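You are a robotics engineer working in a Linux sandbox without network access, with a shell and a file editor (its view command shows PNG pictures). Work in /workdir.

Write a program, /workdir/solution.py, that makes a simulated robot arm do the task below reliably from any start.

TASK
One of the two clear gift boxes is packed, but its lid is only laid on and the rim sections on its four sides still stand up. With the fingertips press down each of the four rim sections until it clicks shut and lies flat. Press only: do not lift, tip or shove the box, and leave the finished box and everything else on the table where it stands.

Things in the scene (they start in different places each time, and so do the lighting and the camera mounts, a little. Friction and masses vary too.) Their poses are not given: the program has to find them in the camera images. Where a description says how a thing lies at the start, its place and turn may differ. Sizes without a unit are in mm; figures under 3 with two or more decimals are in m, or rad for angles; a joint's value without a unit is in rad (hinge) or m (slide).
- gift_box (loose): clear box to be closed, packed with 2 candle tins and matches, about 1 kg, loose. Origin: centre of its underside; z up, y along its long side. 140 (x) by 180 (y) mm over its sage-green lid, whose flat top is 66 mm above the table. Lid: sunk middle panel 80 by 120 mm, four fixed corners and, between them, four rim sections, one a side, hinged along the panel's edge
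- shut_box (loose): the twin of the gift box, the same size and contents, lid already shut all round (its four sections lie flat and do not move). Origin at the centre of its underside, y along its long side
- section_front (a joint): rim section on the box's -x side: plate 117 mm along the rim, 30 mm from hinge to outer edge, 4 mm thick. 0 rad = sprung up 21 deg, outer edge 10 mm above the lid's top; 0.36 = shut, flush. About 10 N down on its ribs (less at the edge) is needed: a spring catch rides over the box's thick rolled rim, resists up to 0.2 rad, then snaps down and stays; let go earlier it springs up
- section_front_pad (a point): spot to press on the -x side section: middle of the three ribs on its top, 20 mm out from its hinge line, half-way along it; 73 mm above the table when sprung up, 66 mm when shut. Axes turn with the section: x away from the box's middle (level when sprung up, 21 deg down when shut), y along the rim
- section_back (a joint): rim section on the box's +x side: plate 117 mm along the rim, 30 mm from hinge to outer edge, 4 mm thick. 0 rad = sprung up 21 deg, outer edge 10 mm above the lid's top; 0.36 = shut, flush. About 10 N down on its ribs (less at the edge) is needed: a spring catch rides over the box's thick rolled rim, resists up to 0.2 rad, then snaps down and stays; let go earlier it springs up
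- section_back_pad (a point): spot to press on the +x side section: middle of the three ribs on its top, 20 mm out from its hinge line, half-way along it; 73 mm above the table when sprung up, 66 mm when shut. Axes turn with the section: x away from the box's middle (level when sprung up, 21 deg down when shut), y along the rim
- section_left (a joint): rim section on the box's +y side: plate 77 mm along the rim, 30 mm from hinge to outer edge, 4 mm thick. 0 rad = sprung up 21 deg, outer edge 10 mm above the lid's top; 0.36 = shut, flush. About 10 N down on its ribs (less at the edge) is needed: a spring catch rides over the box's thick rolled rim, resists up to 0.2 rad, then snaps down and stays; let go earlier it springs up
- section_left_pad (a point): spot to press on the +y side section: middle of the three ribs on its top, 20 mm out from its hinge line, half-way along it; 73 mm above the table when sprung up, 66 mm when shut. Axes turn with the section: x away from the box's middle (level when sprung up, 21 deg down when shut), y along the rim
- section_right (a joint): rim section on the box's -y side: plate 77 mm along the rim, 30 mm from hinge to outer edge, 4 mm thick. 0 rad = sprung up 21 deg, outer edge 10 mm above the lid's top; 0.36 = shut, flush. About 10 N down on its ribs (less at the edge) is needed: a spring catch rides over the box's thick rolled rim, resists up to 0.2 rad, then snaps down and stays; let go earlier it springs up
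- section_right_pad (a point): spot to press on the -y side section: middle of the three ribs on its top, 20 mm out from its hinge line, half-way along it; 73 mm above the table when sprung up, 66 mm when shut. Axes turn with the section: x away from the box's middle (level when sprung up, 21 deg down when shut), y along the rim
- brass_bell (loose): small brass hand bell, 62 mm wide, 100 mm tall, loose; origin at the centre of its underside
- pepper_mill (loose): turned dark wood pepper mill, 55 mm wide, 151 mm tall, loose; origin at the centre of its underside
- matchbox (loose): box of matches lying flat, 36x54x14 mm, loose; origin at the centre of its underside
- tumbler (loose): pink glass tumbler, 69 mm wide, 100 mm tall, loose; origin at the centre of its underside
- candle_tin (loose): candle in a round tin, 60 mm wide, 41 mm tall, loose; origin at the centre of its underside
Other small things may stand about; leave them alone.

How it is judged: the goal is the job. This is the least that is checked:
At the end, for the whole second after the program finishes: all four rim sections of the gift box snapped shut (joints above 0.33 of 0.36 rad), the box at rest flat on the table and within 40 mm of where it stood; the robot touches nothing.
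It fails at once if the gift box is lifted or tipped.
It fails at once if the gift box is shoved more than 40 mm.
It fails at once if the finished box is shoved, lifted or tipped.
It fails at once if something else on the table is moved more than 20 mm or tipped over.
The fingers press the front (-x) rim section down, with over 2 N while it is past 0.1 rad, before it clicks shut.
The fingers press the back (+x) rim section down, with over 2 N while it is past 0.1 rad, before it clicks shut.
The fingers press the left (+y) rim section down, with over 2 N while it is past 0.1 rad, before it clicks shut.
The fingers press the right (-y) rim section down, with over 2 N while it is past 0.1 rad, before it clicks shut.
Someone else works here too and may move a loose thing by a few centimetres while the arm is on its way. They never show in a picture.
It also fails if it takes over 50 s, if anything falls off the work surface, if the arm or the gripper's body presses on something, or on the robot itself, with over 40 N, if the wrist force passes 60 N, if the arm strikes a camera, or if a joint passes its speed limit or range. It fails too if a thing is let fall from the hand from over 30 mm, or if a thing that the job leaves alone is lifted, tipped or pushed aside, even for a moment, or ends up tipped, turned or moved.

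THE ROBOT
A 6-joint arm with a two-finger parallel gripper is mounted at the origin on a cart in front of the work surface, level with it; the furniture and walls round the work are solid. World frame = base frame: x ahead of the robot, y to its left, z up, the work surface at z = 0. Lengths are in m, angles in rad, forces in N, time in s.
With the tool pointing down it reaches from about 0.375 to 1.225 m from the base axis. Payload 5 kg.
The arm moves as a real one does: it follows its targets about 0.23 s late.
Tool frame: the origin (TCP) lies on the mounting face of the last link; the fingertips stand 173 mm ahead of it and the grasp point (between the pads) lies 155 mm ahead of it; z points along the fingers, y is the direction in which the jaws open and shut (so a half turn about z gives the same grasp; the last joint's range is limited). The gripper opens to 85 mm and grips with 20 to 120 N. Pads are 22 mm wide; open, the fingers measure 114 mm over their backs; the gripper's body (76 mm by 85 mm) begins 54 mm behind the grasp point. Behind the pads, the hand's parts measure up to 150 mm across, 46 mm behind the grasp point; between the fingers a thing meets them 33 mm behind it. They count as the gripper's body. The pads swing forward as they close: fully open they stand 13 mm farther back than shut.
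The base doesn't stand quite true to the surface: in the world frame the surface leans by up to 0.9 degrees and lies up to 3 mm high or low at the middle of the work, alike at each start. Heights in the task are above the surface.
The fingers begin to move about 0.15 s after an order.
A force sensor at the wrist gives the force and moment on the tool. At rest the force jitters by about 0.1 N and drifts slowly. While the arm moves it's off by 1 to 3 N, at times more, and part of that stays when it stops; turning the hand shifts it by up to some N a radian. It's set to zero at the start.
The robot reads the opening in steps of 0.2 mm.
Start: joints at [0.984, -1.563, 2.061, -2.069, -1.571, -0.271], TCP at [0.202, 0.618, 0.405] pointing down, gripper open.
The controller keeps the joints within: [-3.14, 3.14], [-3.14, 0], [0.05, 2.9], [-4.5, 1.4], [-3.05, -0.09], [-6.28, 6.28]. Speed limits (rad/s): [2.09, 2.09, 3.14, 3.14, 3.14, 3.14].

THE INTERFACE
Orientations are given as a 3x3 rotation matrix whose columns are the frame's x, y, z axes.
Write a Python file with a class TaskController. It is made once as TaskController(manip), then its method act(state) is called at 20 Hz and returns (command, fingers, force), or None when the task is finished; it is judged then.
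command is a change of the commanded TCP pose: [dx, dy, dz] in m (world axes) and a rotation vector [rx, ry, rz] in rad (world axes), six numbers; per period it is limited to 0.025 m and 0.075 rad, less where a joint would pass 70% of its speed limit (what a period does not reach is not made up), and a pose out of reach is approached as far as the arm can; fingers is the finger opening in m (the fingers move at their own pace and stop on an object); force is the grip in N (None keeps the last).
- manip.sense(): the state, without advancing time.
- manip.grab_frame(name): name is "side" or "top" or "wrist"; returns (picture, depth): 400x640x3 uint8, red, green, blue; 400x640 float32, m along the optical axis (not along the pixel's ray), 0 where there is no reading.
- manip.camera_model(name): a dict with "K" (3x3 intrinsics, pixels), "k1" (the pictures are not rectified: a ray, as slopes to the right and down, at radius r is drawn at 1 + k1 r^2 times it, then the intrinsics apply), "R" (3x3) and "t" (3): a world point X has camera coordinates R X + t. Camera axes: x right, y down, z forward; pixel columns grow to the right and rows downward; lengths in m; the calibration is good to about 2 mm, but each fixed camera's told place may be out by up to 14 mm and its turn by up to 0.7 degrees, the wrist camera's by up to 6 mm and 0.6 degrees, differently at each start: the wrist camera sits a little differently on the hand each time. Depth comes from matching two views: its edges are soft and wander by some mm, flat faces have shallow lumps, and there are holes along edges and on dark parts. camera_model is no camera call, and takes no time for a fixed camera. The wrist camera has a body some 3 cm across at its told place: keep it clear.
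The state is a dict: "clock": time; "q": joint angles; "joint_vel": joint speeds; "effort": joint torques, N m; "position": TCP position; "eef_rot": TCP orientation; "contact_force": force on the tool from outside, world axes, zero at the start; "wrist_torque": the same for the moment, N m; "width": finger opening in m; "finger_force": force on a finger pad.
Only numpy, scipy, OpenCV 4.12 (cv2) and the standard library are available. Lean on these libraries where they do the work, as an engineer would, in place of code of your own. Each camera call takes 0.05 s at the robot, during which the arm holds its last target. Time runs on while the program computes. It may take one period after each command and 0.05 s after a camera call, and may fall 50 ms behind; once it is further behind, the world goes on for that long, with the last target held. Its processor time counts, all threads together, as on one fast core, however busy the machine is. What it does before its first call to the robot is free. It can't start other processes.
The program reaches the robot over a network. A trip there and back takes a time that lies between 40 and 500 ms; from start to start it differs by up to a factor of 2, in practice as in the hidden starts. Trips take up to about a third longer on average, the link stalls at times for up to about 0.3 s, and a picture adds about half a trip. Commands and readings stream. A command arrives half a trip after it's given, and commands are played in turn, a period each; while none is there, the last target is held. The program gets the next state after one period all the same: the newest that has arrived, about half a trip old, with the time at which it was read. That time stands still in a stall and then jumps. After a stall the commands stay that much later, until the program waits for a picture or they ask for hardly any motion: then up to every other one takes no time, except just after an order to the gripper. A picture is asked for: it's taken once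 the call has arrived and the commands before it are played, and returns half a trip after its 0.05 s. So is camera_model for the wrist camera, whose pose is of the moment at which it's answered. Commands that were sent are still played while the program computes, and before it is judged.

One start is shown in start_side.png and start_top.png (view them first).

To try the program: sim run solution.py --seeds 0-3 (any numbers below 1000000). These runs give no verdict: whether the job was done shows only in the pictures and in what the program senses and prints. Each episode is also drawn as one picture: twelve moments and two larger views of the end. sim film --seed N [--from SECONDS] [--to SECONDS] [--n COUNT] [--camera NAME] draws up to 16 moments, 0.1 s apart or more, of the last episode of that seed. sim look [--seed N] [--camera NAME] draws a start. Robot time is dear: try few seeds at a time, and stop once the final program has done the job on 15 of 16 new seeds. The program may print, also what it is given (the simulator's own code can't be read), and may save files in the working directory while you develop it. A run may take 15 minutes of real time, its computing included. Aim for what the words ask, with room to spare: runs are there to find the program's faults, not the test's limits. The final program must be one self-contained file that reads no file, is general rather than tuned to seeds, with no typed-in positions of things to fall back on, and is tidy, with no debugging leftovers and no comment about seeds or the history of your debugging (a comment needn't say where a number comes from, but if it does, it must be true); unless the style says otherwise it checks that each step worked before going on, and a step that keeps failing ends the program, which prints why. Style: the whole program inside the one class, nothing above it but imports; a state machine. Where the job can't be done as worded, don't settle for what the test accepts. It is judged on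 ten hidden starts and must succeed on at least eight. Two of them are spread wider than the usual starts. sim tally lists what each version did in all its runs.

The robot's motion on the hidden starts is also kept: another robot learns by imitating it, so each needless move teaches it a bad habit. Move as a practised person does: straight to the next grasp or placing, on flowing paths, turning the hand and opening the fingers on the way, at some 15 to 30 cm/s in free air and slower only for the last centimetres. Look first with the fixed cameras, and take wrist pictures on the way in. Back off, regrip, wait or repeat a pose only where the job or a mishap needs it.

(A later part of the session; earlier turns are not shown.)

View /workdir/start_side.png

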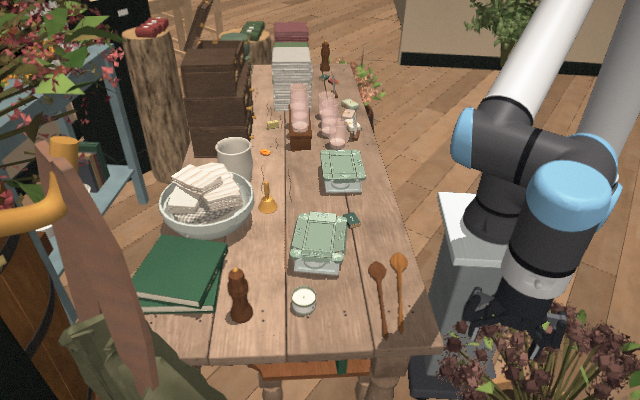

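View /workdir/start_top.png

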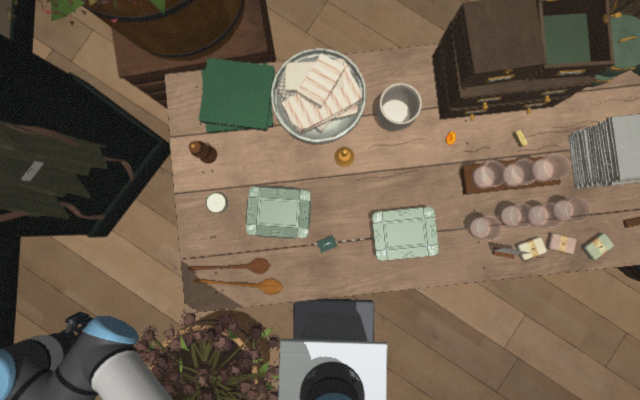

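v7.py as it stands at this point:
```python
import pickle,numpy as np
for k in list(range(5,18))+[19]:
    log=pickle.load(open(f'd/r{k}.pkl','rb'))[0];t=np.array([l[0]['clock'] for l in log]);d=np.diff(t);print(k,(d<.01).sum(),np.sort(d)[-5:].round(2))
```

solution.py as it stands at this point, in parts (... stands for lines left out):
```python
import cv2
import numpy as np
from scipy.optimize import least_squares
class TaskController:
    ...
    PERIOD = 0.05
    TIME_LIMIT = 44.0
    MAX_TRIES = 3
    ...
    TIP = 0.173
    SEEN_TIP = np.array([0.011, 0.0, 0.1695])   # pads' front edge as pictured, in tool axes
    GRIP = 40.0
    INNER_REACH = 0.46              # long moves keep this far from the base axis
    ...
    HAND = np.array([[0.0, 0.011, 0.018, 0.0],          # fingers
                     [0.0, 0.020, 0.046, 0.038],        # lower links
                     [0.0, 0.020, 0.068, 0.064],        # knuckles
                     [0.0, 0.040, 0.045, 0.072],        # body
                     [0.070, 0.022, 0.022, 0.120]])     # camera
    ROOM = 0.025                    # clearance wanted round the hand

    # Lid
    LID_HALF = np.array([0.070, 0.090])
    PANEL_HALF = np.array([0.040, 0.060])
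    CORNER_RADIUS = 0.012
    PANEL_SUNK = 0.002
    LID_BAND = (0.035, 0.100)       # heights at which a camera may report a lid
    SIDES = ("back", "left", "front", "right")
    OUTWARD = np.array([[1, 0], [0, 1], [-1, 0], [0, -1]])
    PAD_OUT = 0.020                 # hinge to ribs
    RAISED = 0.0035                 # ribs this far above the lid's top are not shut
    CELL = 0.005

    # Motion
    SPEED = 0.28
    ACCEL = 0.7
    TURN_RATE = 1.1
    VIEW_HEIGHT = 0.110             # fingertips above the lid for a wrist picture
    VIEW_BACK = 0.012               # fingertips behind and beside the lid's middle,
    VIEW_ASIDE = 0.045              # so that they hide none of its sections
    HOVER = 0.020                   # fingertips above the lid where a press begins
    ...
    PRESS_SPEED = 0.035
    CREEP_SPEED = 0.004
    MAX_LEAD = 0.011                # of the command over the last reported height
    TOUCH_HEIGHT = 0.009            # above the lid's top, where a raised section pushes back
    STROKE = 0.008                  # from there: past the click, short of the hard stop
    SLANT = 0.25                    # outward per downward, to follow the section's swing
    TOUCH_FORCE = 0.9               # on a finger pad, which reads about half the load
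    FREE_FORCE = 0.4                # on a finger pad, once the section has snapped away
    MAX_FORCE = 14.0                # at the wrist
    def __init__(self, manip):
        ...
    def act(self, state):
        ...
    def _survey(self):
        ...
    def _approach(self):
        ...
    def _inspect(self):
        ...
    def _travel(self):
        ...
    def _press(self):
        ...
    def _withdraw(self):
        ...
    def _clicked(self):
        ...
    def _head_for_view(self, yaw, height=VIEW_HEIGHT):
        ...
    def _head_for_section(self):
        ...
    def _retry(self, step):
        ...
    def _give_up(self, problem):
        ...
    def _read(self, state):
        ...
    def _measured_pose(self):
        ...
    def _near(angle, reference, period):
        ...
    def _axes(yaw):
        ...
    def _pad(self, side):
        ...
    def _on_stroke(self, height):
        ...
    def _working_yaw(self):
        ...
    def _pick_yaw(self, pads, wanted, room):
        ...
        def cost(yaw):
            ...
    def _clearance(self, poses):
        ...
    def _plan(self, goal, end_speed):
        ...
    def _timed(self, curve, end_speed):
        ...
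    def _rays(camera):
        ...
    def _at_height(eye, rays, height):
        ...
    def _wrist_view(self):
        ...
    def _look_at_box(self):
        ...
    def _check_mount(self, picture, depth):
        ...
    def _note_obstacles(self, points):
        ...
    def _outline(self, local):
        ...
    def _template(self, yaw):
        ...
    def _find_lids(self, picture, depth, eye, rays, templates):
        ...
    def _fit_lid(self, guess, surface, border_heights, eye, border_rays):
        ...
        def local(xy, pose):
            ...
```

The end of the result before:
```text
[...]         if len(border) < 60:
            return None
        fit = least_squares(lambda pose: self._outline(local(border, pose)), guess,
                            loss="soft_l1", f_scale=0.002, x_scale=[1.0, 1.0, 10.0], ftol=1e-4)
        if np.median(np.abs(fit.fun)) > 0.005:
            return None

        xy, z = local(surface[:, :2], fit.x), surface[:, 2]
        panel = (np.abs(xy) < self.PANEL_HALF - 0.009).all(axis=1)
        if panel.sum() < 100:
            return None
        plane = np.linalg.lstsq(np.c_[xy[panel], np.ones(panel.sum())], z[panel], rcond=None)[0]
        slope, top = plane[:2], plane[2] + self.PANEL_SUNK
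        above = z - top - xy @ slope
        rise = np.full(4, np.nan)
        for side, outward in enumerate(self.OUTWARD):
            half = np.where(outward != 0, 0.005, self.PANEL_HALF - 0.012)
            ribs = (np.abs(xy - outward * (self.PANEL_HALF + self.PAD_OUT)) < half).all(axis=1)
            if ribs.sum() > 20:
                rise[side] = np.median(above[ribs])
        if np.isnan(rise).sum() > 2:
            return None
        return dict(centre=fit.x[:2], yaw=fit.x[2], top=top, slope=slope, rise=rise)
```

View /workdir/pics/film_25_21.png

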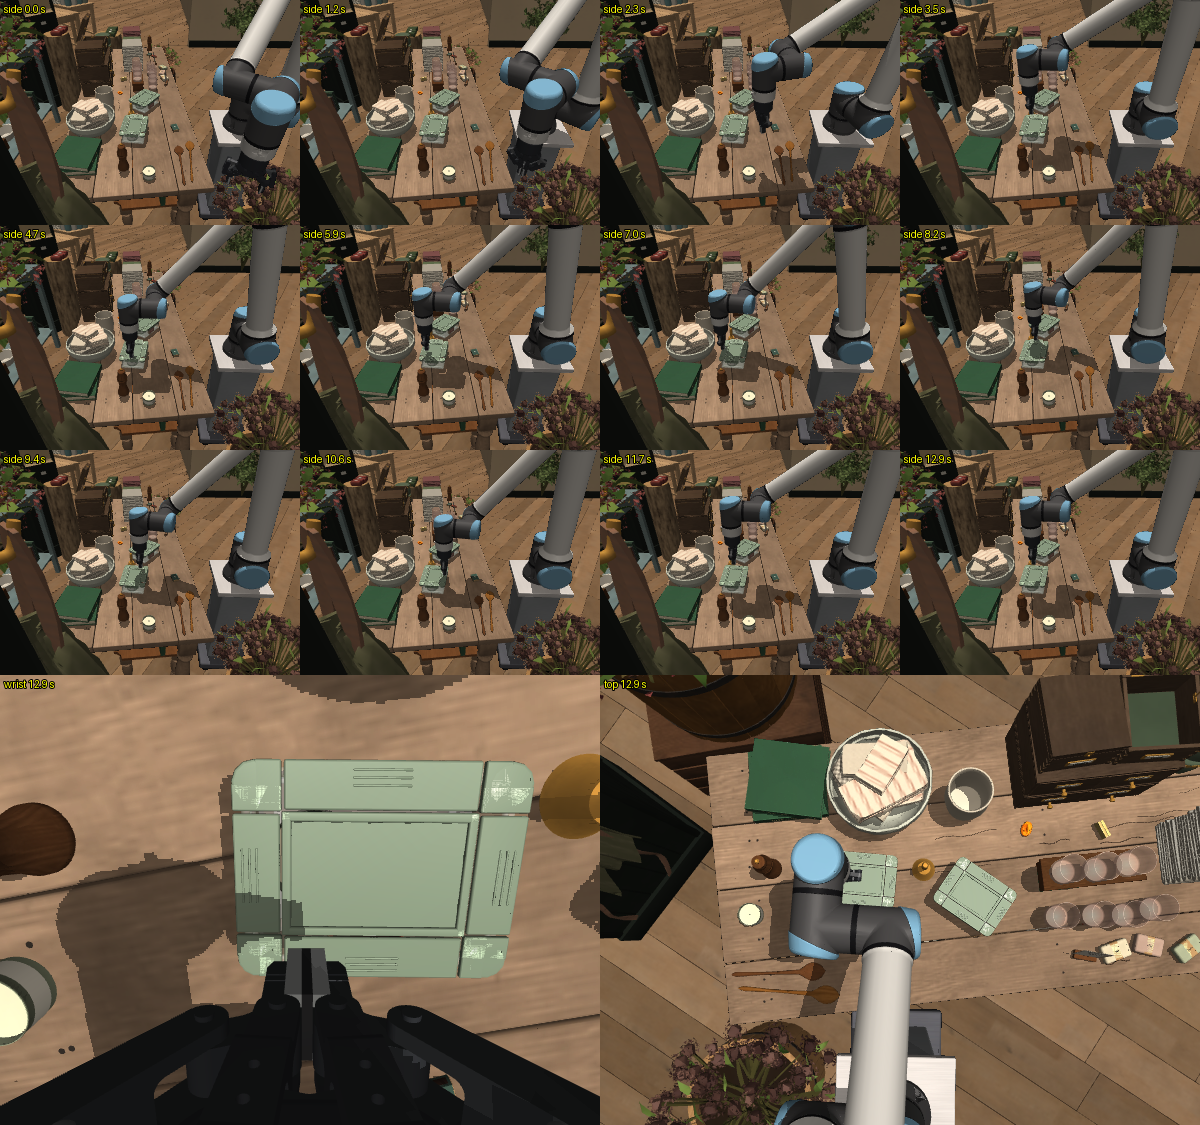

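```bash
cd /workdir; python3 - <<'E'
s=open('solution.py').read()
def rep(a,b):
    global s
    assert s.count(a)==1,a
    s=s.replace(a,b)
rep("""    SIDES = ("back", "left", "front", "right")
    OUTWARD = np.array([[1, 0], [0, 1], [-1, 0], [0, -1]])
""","""    OUTWARD = np.array([[1, 0], [0, 1], [-1, 0], [0, -1]])      # of each section, in box axes
""")
rep("""f"the {self.SIDES[self.side]} section does not click shut\"""","""f"rim section {self.side + 1} does not click shut\"""")
rep("""at the {self.SIDES[self.side]} section\"""","""at rim section {self.side + 1}\"""")
rep("""    PANEL_SUNK = 0.002
""","""    LID_TOP = 0.066
    PANEL_SUNK = 0.002
""")
rep("    CELL = 0.005\n","    CELL = 0.005                    # of the plan view in which lids are sought\n")
rep("""        self.box, self.other_boxes = lids[0], lids[1:]
        points = eye + rays[depth > 0] * depth[depth > 0, None]
""","""        # The lid's known height is truer than this camera's reading of it.
        points = eye + rays[depth > 0] * depth[depth > 0, None]
        points[:, 2] += self.LID_TOP - lids[0]["top"]
        self.box, *self.other_boxes = (dict(lid, top=self.LID_TOP, slope=np.zeros(2)) for lid in lids)
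""")
rep("""        self._note_obstacles(points[np.linalg.norm(points[:, :2] - self.tip[:2], axis=1) > 0.25])
""","""        off_arm = np.linalg.norm(points[:, :2] - self.tip[:2], axis=1) > 0.25
        self._note_obstacles(points[off_arm])
""")
rep("(green > blue)","(green >= blue)")
rep("""        floor = 0.002
""","""        floor = 0.002               # heights are above the shut section
""")
open('solution.py','w').write(s)
E
cat > off2.py <<'E'
import pickle,numpy as np,cv2
exec(open('off.py').read().split("for k in")[0])
class M2:
    def __init__(s,c,st): s.c=c;s.st=st
    def camera_model(s,n): return s.c[n]
    def sense(s): return s.st
    def grab_frame(s,n): return s.f
for k in range(5,27):
  log,pics,cams=pickle.load(open(f'd/r{k}.pkl','rb'));out=[]
  for gain in (1,1.35,.55):
    g=np.array([1.02,1,.97]) if gain>1 else np.array([1,1,1.04]) if gain<1 else 1
    m=M2(cams,log[0][0]);c=T(m);F=lambda f:(np.clip(f[0]*gain*g,0,255).astype(np.uint8),f[1])
    m.f=F(pics[0][1]);c.act(m.st);r=[round(1e3*np.nanmean(l['rise']),1) for l in [c.box]+c.other_boxes]
    m.f=F(pics[1][1]);m.st=pics[1][2];c._read(m.st);ok=c._look_at_box()
    out.append(f"{np.array(r)} {ok} {(c.box['centre']*1e3).round(1)} {c.box['top']*1e3:.1f} {c.mount_checked}")
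  print(k,' | '.join(out))
E
python3 off2.py; awk 'length>104' solution.py
```

```text
5 [ 4.6 -1.5] True [603.5 212.9] 69.1 True | [ 4.7 -1.6] True [603.4 212.8] 69.1 True | [ 4.7 -1.6] True [603.5 212.8] 69.1 True
6 [ 4.6 -2.2] True [ 552.  -101.1] 66.4 True | [ 4.6 -2.2] True [ 552.3 -101.1] 66.4 True | [ 4.5 -2.4] True [ 552.  -101.1] 66.4 True
7 [ 3.6 -6.5] True [552.8 296.6] 66.9 True | [ 3.8 -6.3] True [552.8 296.6] 66.9 True | [ 3.7 -6.3] True [552.8 296.6] 66.9 True
8 [ 5.6 -2.3] True [575.3 128.7] 66.6 True | [ 5.6 -2.3] True [575.2 128.6] 66.6 True | [ 5.6 -2.5] True [575.1 128.7] 66.6 True
9 [ 4.3 -4.2] True [541.4 227.8] 67.4 True | [ 4.5 -4.2] True [541.4 227.7] 67.4 True | [ 4.3 -4.2] True [541.4 227.8] 67.4 True
10 [ 6.1 -2.5] True [ 450.6 -197.1] 65.8 True | [ 6.1 -2.5] True [ 450.5 -197.1] 65.8 True | [ 6.1 -2.5] True [ 450.4 -197. ] 65.8 True
11 [ 7.3 -5.5] True [514.2 286. ] 67.5 True | [ 7.3 -5.5] True [514.2 286. ] 67.5 True | [ 7.3 -5.5] True [514.2 286. ] 67.5 True
12 [4.6 1. ] True [ 488.3 -267.8] 66.3 True | [4.6 1.1] True [ 488.1 -267.7] 66.3 True | [4.7 1. ] True [ 488.3 -267.8] 66.3 True
13 [ 4.8 -3.3] True [ 454.3 -231. ] 65.1 True | [ 4.8 -3.3] True [ 454.6 -231.1] 65.1 True | [ 4.9 -3.3] True [ 454.3 -231. ] 65.1 True
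14 [ 3.2 -1.7] True [491.7 108.9] 66.9 True | [ 3.2 -1.7] True [491.8 108.9] 66.9 True | [ 3.1 -1.7] True [491.7 108.9] 66.9 True
15 [ 1.6 -0.9] True [ 437.5 -191.3] 66.0 True | [ 1.6 -0.8] True [ 437.5 -191.3] 66.0 True | [ 1.5 -0.8] True [ 437.4 -191.4] 66.0 True
16 [ 4.3 -4.1] False [ 470.6 -249.3] 66.0 True | [ 4.3 -3.9] False [ 470.5 -249.5] 66.0 True | [ 4.3 -4.1] False [ 470.6 -249.7] 66.0 True
17 [ 4.5 -0.8] True [ 516.1 -128.7] 65.6 True | [ 4.5 -0.8] True [ 516.  -128.7] 65.6 True | [ 4.5 -0.9] True [ 516.  -128.7] 65.6 True
18 [ 4.9 -2.4] True [ 482.8 -314.8] 64.8 True | [ 5.  -2.4] True [ 482.8 -314.8] 64.8 True | [ 5.  -2.3] True [ 482.8 -314.7] 64.8 True
19 [ 4.3 -2.3] True [ 464.4 -120.1] 66.8 True | [ 4.2 -2.4] True [ 464.4 -120.2] 66.8 True | [ 4.3 -2.1] True [ 463.5 -121.4] 66.8 True
20 [ 4.9 -2.4] True [ 482.8 -314.8] 64.8 True | [ 5.  -2.4] True [ 482.8 -314.8] 64.8 True | [ 5.  -2.3] True [ 482.8 -314.7] 64.8 True
21 [ 6.1 -2.3] True [492.7 123.9] 66.0 True | [ 6.1 -2.5] True [492.7 124. ] 66.0 True | [ 6.2 -2.4] True [492.7 123.9] 66.0 True
22 [ 4.4 -5. ] True [617.1 101.9] 67.6 True | [ 4.5 -5. ] True [617.  101.9] 67.6 True | [ 4.4 -5. ] True [617.1 101.9] 67.6 True
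23 [ 4.7 -3.8] True [ 576.4 -181.2] 65.8 True | [ 4.7 -3.9] True [ 576.4 -181.2] 65.8 True | [ 4.6 -3.8] True [ 576.4 -181.1] 65.8 True
24 [ 3.9 -0.4] True [ 625.2 -103.1] 67.9 True | [ 3.9 -0.3] True [ 625.2 -103. ] 67.9 True | [ 3.9 -0.4] True [ 625.  -103.1] 67.9 True
25 [ 4.9 -2.4] True [ 482.8 -314.8] 64.8 True | [ 5.  -2.4] True [ 482.8 -314.8] 64.8 True | [ 5.  -2.3] True [ 482.8 -314.7] 64.8 True
26 [ 2.6 -4.3] True [ 489.4 -259.1] 67.3 True | [ 2.6 -4.4] True [ 489.6 -259. ] 67.3 True | [ 2.5 -4.2] True [ 489.5 -259.1] 67.3 True
```

```bash
cd /workdir; sim run solution.py --seeds 100-107
```

```text
seed 100: ran (11.99 s, 0.18 s of it while the program computed)
  peaks (forces smoothed over 0.04 s; joint_speed as a share of its limit): {'wrist_N': 7.0, 'joint_speed': 0.25}
  printed:
    Done: all four rim sections lie flat.
seed 101: ran (13.18 s, 0.23 s of it while the program computed)
  peaks (forces smoothed over 0.04 s; joint_speed as a share of its limit): {'wrist_N': 7.0, 'joint_speed': 0.31}
  printed:
    Done: all four rim sections lie flat.
seed 102: ran (13.16 s, 0.16 s of it while the program computed)
  peaks (forces smoothed over 0.04 s; joint_speed as a share of its limit): {'wrist_N': 7.56, 'joint_speed': 0.25}
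  printed:
    Done: all four rim sections lie flat.
seed 103: ran (12.99 s, 0.2 s of it while the program computed)
  peaks (forces smoothed over 0.04 s; joint_speed as a share of its limit): {'wrist_N': 7.15, 'joint_speed': 0.32}
  printed:
    Done: all four rim sections lie flat.
seed 104: ran (12.29 s, 0.34 s of it while the program computed)
  peaks (forces smoothed over 0.04 s; joint_speed as a share of its limit): {'wrist_N': 7.88, 'joint_speed': 0.24}
  printed:
    Done: all four rim sections lie flat.
seed 105: ran (12.13 s, 0.23 s of it while the program computed)
  peaks (forces smoothed over 0.04 s; joint_speed as a share of its limit): {'wrist_N': 7.34, 'joint_speed': 0.23}
  printed:
    Done: all four rim sections lie flat.
seed 106: ran (13.81 s, 0.21 s of it while the program computed)
  peaks (forces smoothed over 0.04 s; joint_speed as a share of its limit): {'wrist_N': 6.76, 'joint_speed': 0.31}
  printed:
    Done: all four rim sections lie flat.
seed 107: ran (12.63 s, 0.25 s of it while the program computed)
  peaks (forces smoothed over 0.04 s; joint_speed as a share of its limit): {'wrist_N': 6.52, 'joint_speed': 0.28}
  printed:
    Done: all four rim sections lie flat.
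seed 100 drawn, picture: /workdir/pics/film_35_100.png
seed 101 drawn, picture: /workdir/pics/film_35_101.png
seed 102 drawn, picture: /workdir/pics/film_35_102.png
seed 103 drawn, picture: /workdir/pics/film_35_103.png
seed 104 drawn, picture: /workdir/pics/film_35_104.png
seed 105 drawn, picture: /workdir/pics/film_35_105.png
seed 106 drawn, picture: /workdir/pics/film_35_106.png
seed 107 drawn, picture: /workdir/pics/film_35_107.png
8 run
```

```bash
cd /workdir; sim run solution.py --seeds 108-115 | grep -v "drawn\|printed"; cat > chk.py <<'E'
import cv2,glob,numpy as np,subprocess,re
T=[];W=[]
for s in range(100,116):
    f=cv2.imread(glob.glob(f'pics/film_*_{s}.png')[0])
    a,b=f[:225,:300],f[450:675,900:]
    d=np.clip(cv2.absdiff(a,b).astype(int)*3,0,255).astype(np.uint8)
    T.append(cv2.resize(np.hstack([b[60:200,85:215],d[60:200,85:215]]),None,fx=1.85,fy=1.85,interpolation=cv2.INTER_CUBIC))
    w=cv2.resize(f[675:,:600],(480,360));cv2.putText(w,str(s),(5,40),0,.8,(0,255,255),2);W.append(w)
g=lambda L:np.vstack([np.hstack(L[i:i+4]) for i in range(0,16,4)])
cv2.imwrite('a.png',g(T));cv2.imwrite('b.png',g(W))
E
python3 chk.py
```

View /workdir/a.png

View /workdir/b.png

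```text
seed 108: ran (12.6 s, 0.18 s of it while the program computed)
  peaks (forces smoothed over 0.04 s; joint_speed as a share of its limit): {'wrist_N': 7.48, 'joint_speed': 0.28}
    Done: all four rim sections lie flat.
seed 109: ran (12.72 s, 0.3 s of it while the program computed)
  peaks (forces smoothed over 0.04 s; joint_speed as a share of its limit): {'wrist_N': 6.65, 'joint_speed': 0.29}
    Done: all four rim sections lie flat.
seed 110: ran (13.42 s, 0.38 s of it while the program computed)
  peaks (forces smoothed over 0.04 s; joint_speed as a share of its limit): {'wrist_N': 6.97, 'joint_speed': 0.34}
    Done: all four rim sections lie flat.
seed 111: ran (12.81 s, 0.21 s of it while the program computed)
  peaks (forces smoothed over 0.04 s; joint_speed as a share of its limit): {'wrist_N': 8.22, 'joint_speed': 0.28}
    Done: all four rim sections lie flat.
seed 112: ran (12.3 s, 0.19 s of it while the program computed)
  peaks (forces smoothed over 0.04 s; joint_speed as a share of its limit): {'wrist_N': 7.43, 'joint_speed': 0.26}
    Done: all four rim sections lie flat.
seed 113: ran (12.57 s, 0.21 s of it while the program computed)
  peaks (forces smoothed over 0.04 s; joint_speed as a share of its limit): {'wrist_N': 8.03, 'joint_speed': 0.27}
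    Done: all four rim sections lie flat.
seed 114: ran (13.99 s, 0.22 s of it while the program computed)
  peaks (forces smoothed over 0.04 s; joint_speed as a share of its limit): {'wrist_N': 8.03, 'joint_speed': 0.32}
    Done: all four rim sections lie flat.
seed 115: ran (13.57 s, 0.23 s of it while the program computed)
  peaks (forces smoothed over 0.04 s; joint_speed as a share of its limit): {'wrist_N': 6.95, 'joint_speed': 0.33}
    Done: all four rim sections lie flat.
8 run
```

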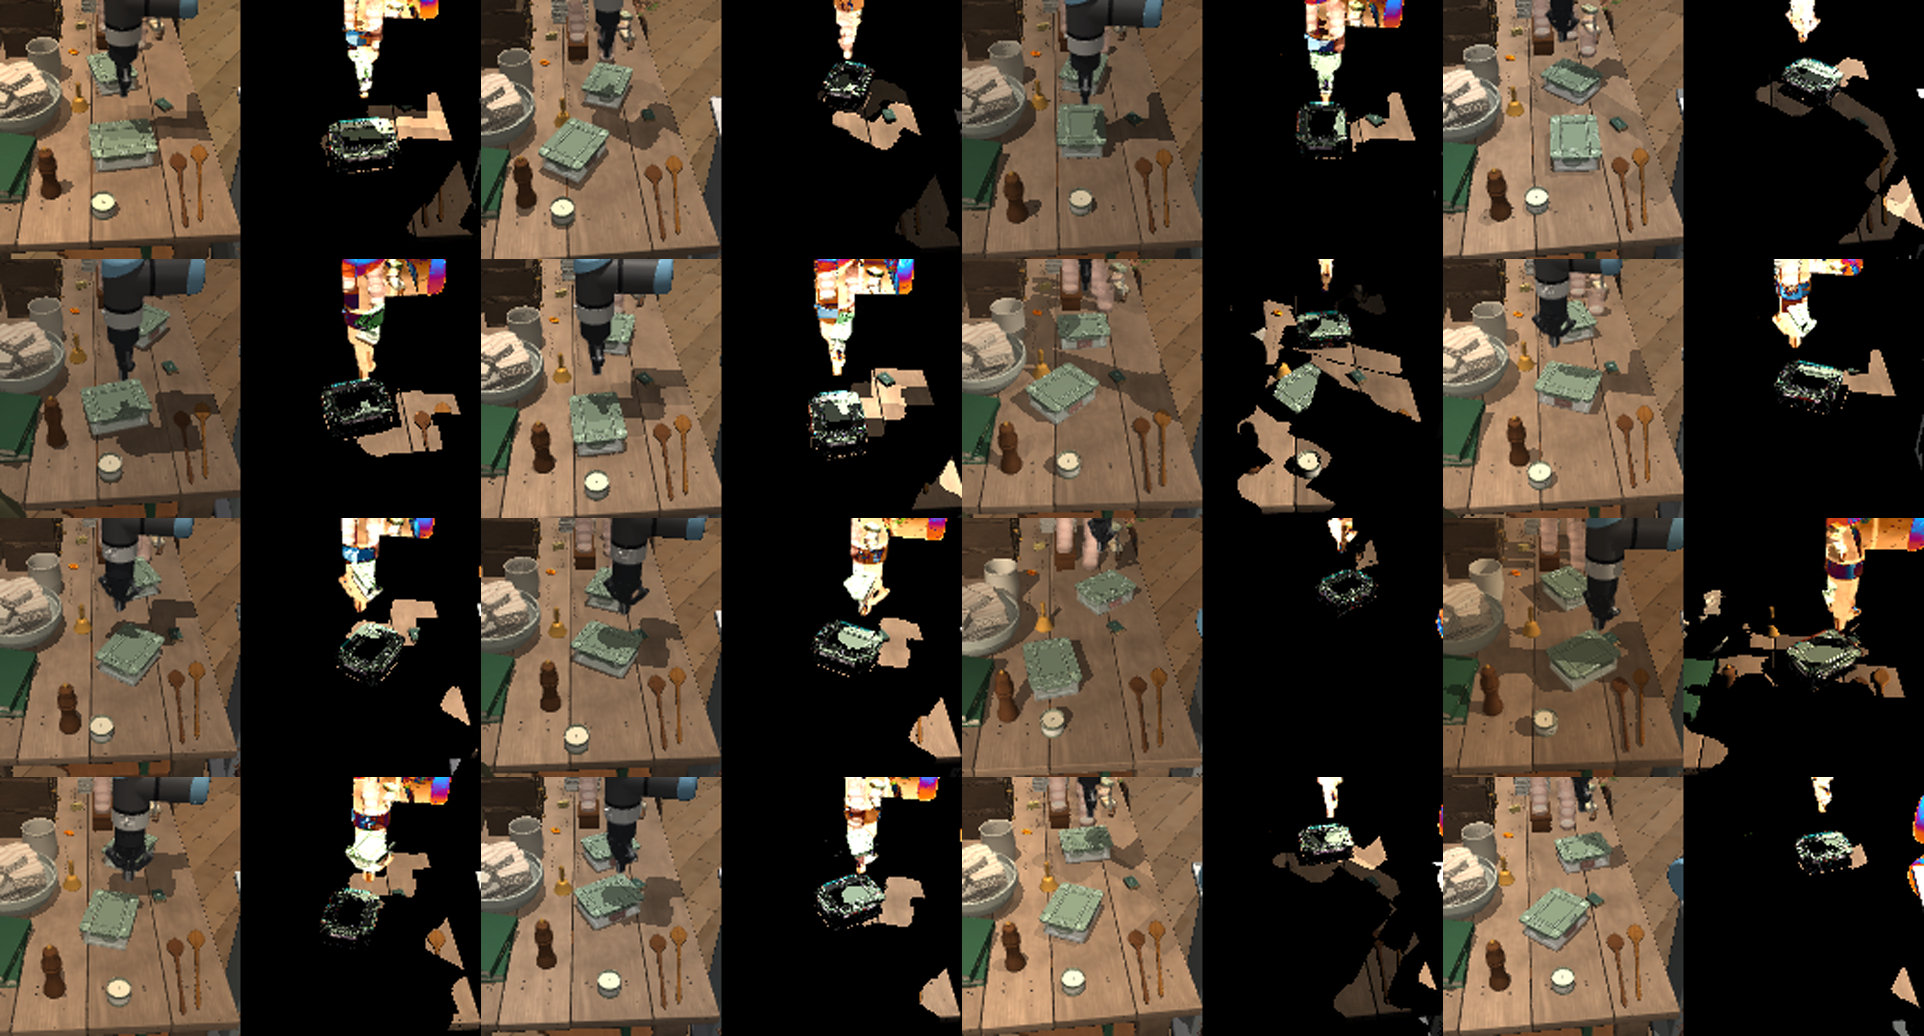

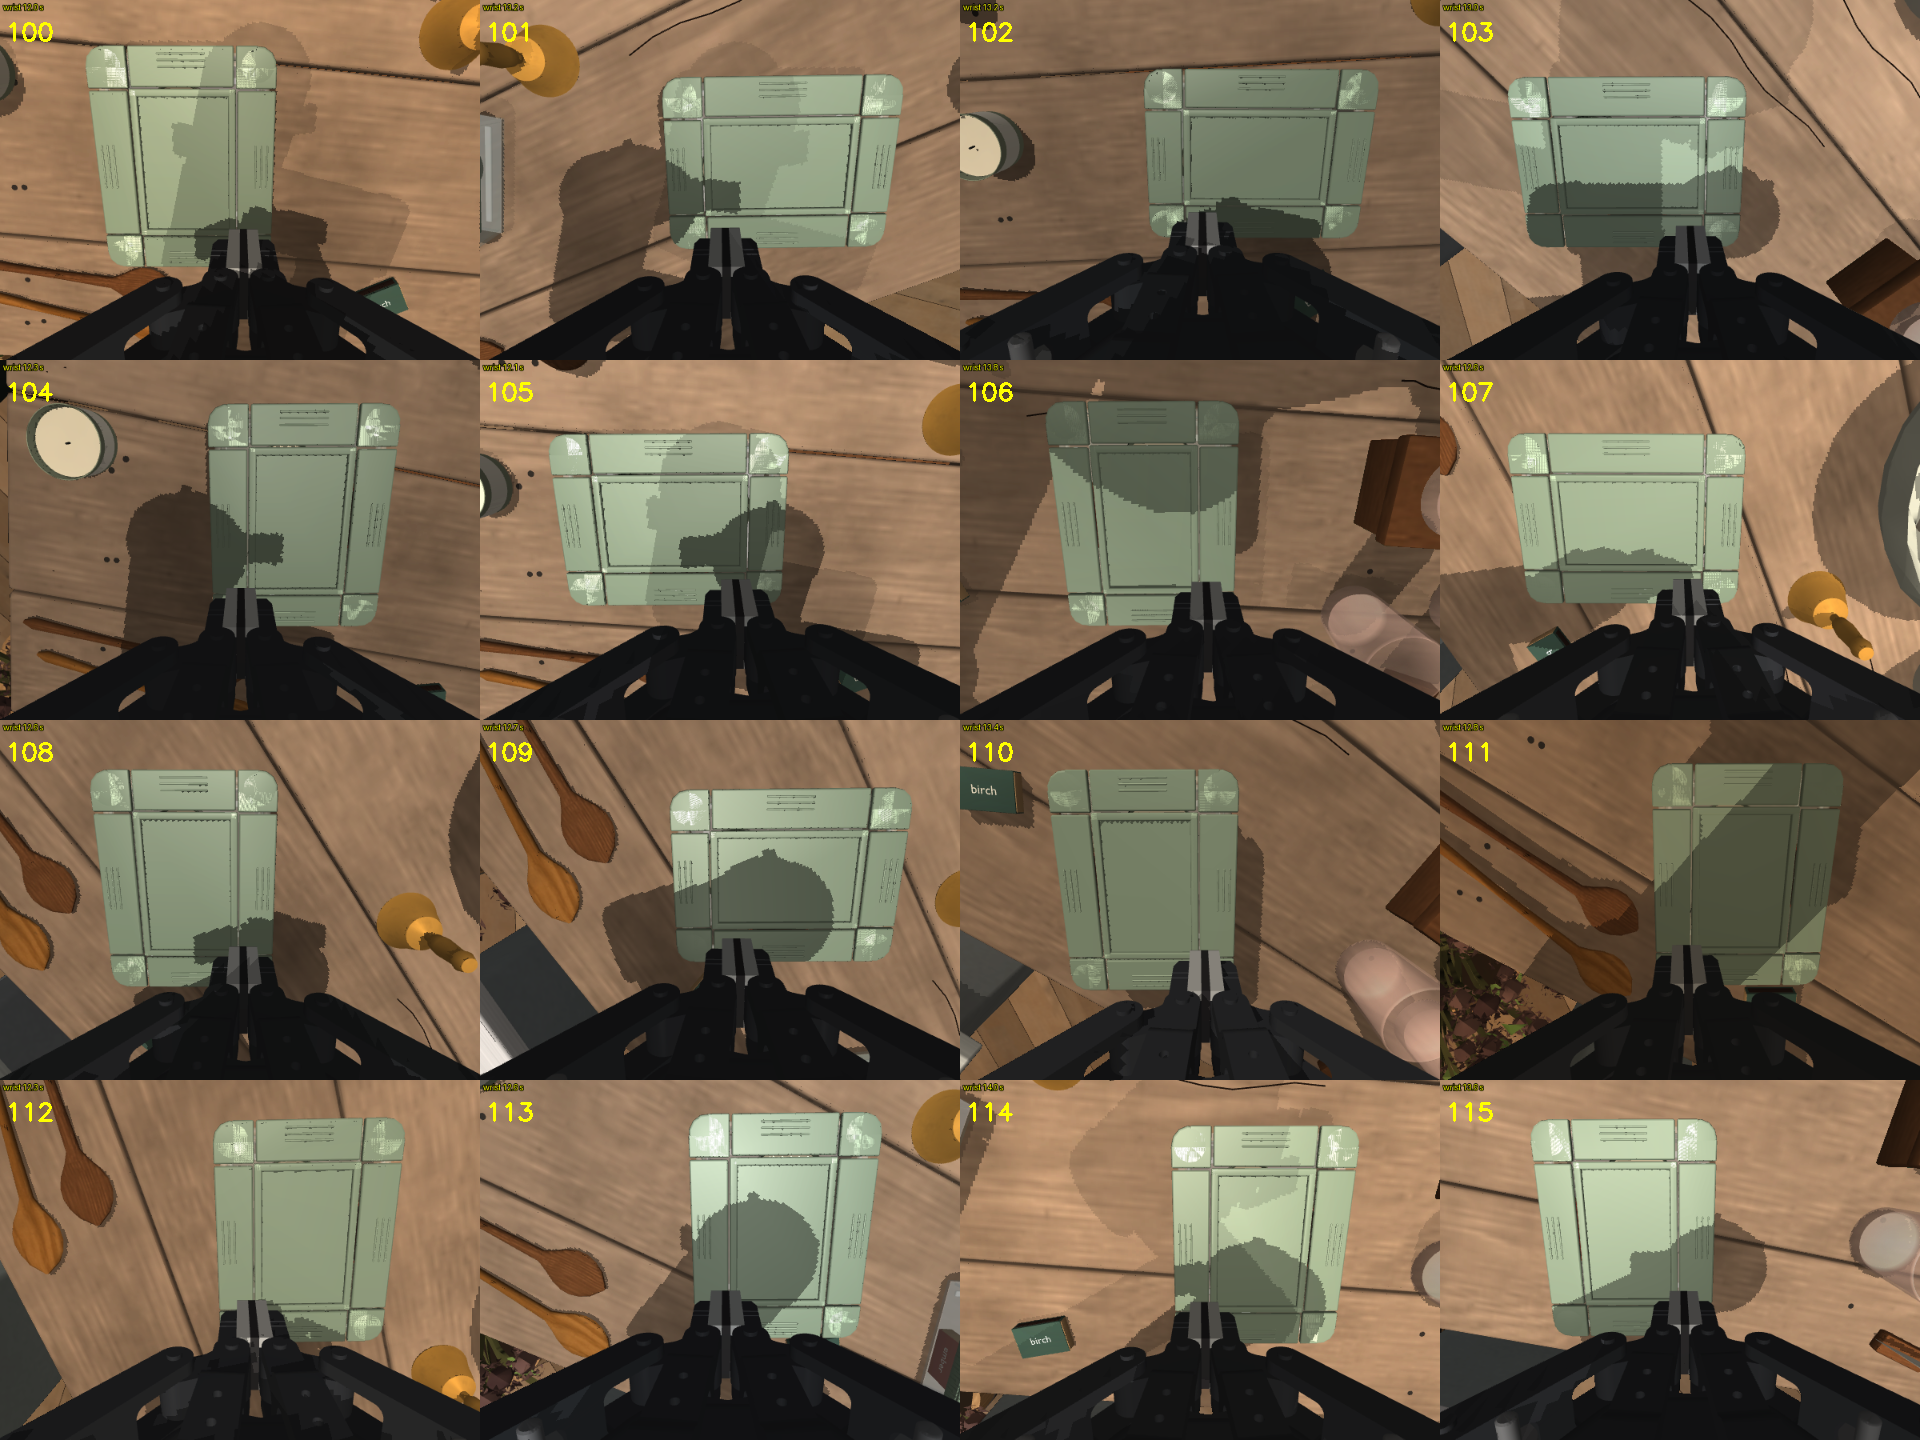

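```bash
cd /workdir; sim film --seed 111 --from 0 --to 12.5 --n 6 --camera top; sim tally | tail -8; rm -f t_*.py; grep -n "seed\|print(" solution.py
```

```text
picture: /workdir/pics/part_1_111.png
version 9, t_14.py: 1 runs, on seeds 14; peak wrist force 8 N, highest fall 0 mm, largest shift of a thing to be left alone 1 mm
version 10, t_15.py: 1 runs, on seeds 15; peak wrist force 32 N, highest fall 0 mm, largest shift of a thing to be left alone 3 mm
version 11, t_16.py: 1 runs, on seeds 16; peak wrist force 16 N, highest fall 0 mm, largest shift of a thing to be left alone 1 mm
version 12, t_15.py: 1 runs, on seeds 15; peak wrist force 30 N, highest fall 0 mm, largest shift of a thing to be left alone 1 mm
version 13, dbg.py: 4 runs, on seeds 20-23; peak wrist force 8 N, highest fall 0 mm, largest shift of a thing to be left alone 0 mm
version 14, t_15.py: 1 runs, on seeds 15; peak wrist force 8 N, highest fall 0 mm, largest shift of a thing to be left alone 0 mm
version 15, t_24.py: 1 runs, on seeds 24; peak wrist force 12 N, highest fall 0 mm, largest shift of a thing to be left alone 0 mm
version 16, solution.py as it stands: 16 runs, on seeds 100-115; peak wrist force 8 N, highest fall 0 mm, largest shift of a thing to be left alone 0 mm
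158:        print("Done: all four rim sections lie flat.")
245:        print(f"Giving up: {problem}.")
```

View /workdir/pics/part_1_111.png

```bash
cd /workdir; sim tally
```

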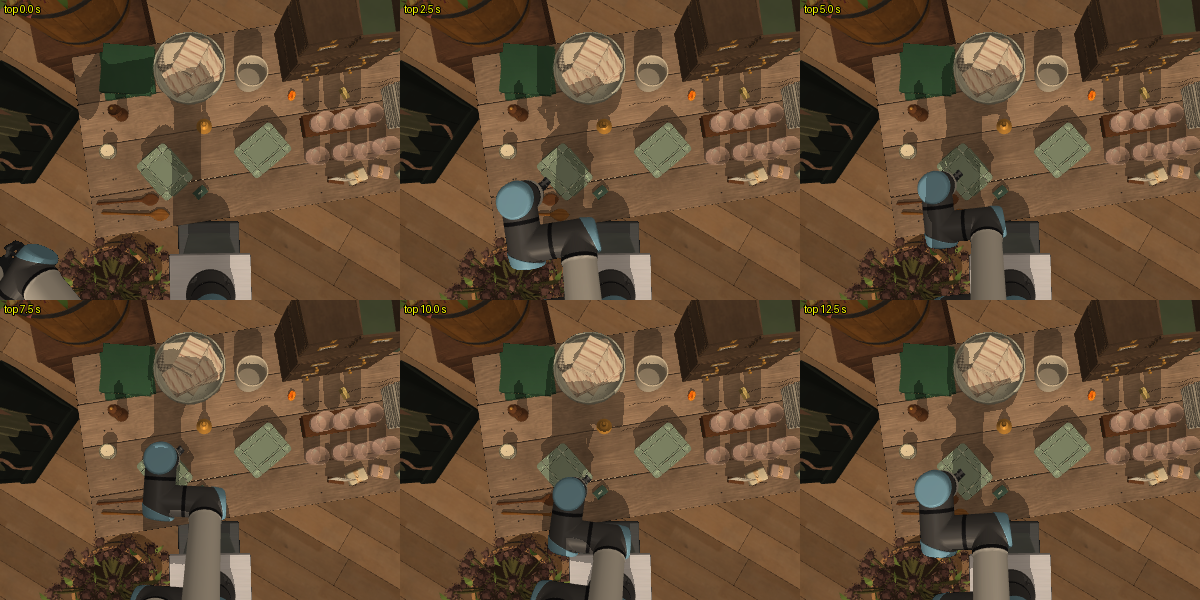

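```text
versions 1-4: 13 runs
version 5, t_10.py: 1 runs, on seeds 10; peak wrist force 8 N, highest fall 0 mm, largest shift of a thing to be left alone 2 mm
version 6, t_11.py: 1 runs, on seeds 11; peak wrist force 8 N, highest fall 0 mm, largest shift of a thing to be left alone 0 mm
version 7, t_12.py: 1 runs, on seeds 12; peak wrist force 8 N, highest fall 0 mm, largest shift of a thing to be left alone 2 mm
version 8, t_13.py: 1 runs, on seeds 13; peak wrist force 9 N, highest fall 0 mm, largest shift of a thing to be left alone 1 mm
version 9, t_14.py: 1 runs, on seeds 14; peak wrist force 8 N, highest fall 0 mm, largest shift of a thing to be left alone 1 mm
version 10, t_15.py: 1 runs, on seeds 15; peak wrist force 32 N, highest fall 0 mm, largest shift of a thing to be left alone 3 mm
version 11, t_16.py: 1 runs, on seeds 16; peak wrist force 16 N, highest fall 0 mm, largest shift of a thing to be left alone 1 mm
version 12, t_15.py: 1 runs, on seeds 15; peak wrist force 30 N, highest fall 0 mm, largest shift of a thing to be left alone 1 mm
version 13, dbg.py: 4 runs, on seeds 20-23; peak wrist force 8 N, highest fall 0 mm, largest shift of a thing to be left alone 0 mm
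version 14, t_15.py: 1 runs, on seeds 15; peak wrist force 8 N, highest fall 0 mm, largest shift of a thing to be left alone 0 mm
version 15, t_24.py: 1 runs, on seeds 24; peak wrist force 12 N, highest fall 0 mm, largest shift of a thing to be left alone 0 mm
version 16, solution.py as it stands: 16 runs, on seeds 100-115; peak wrist force 8 N, highest fall 0 mm, largest shift of a thing to be left alone 0 mm
```

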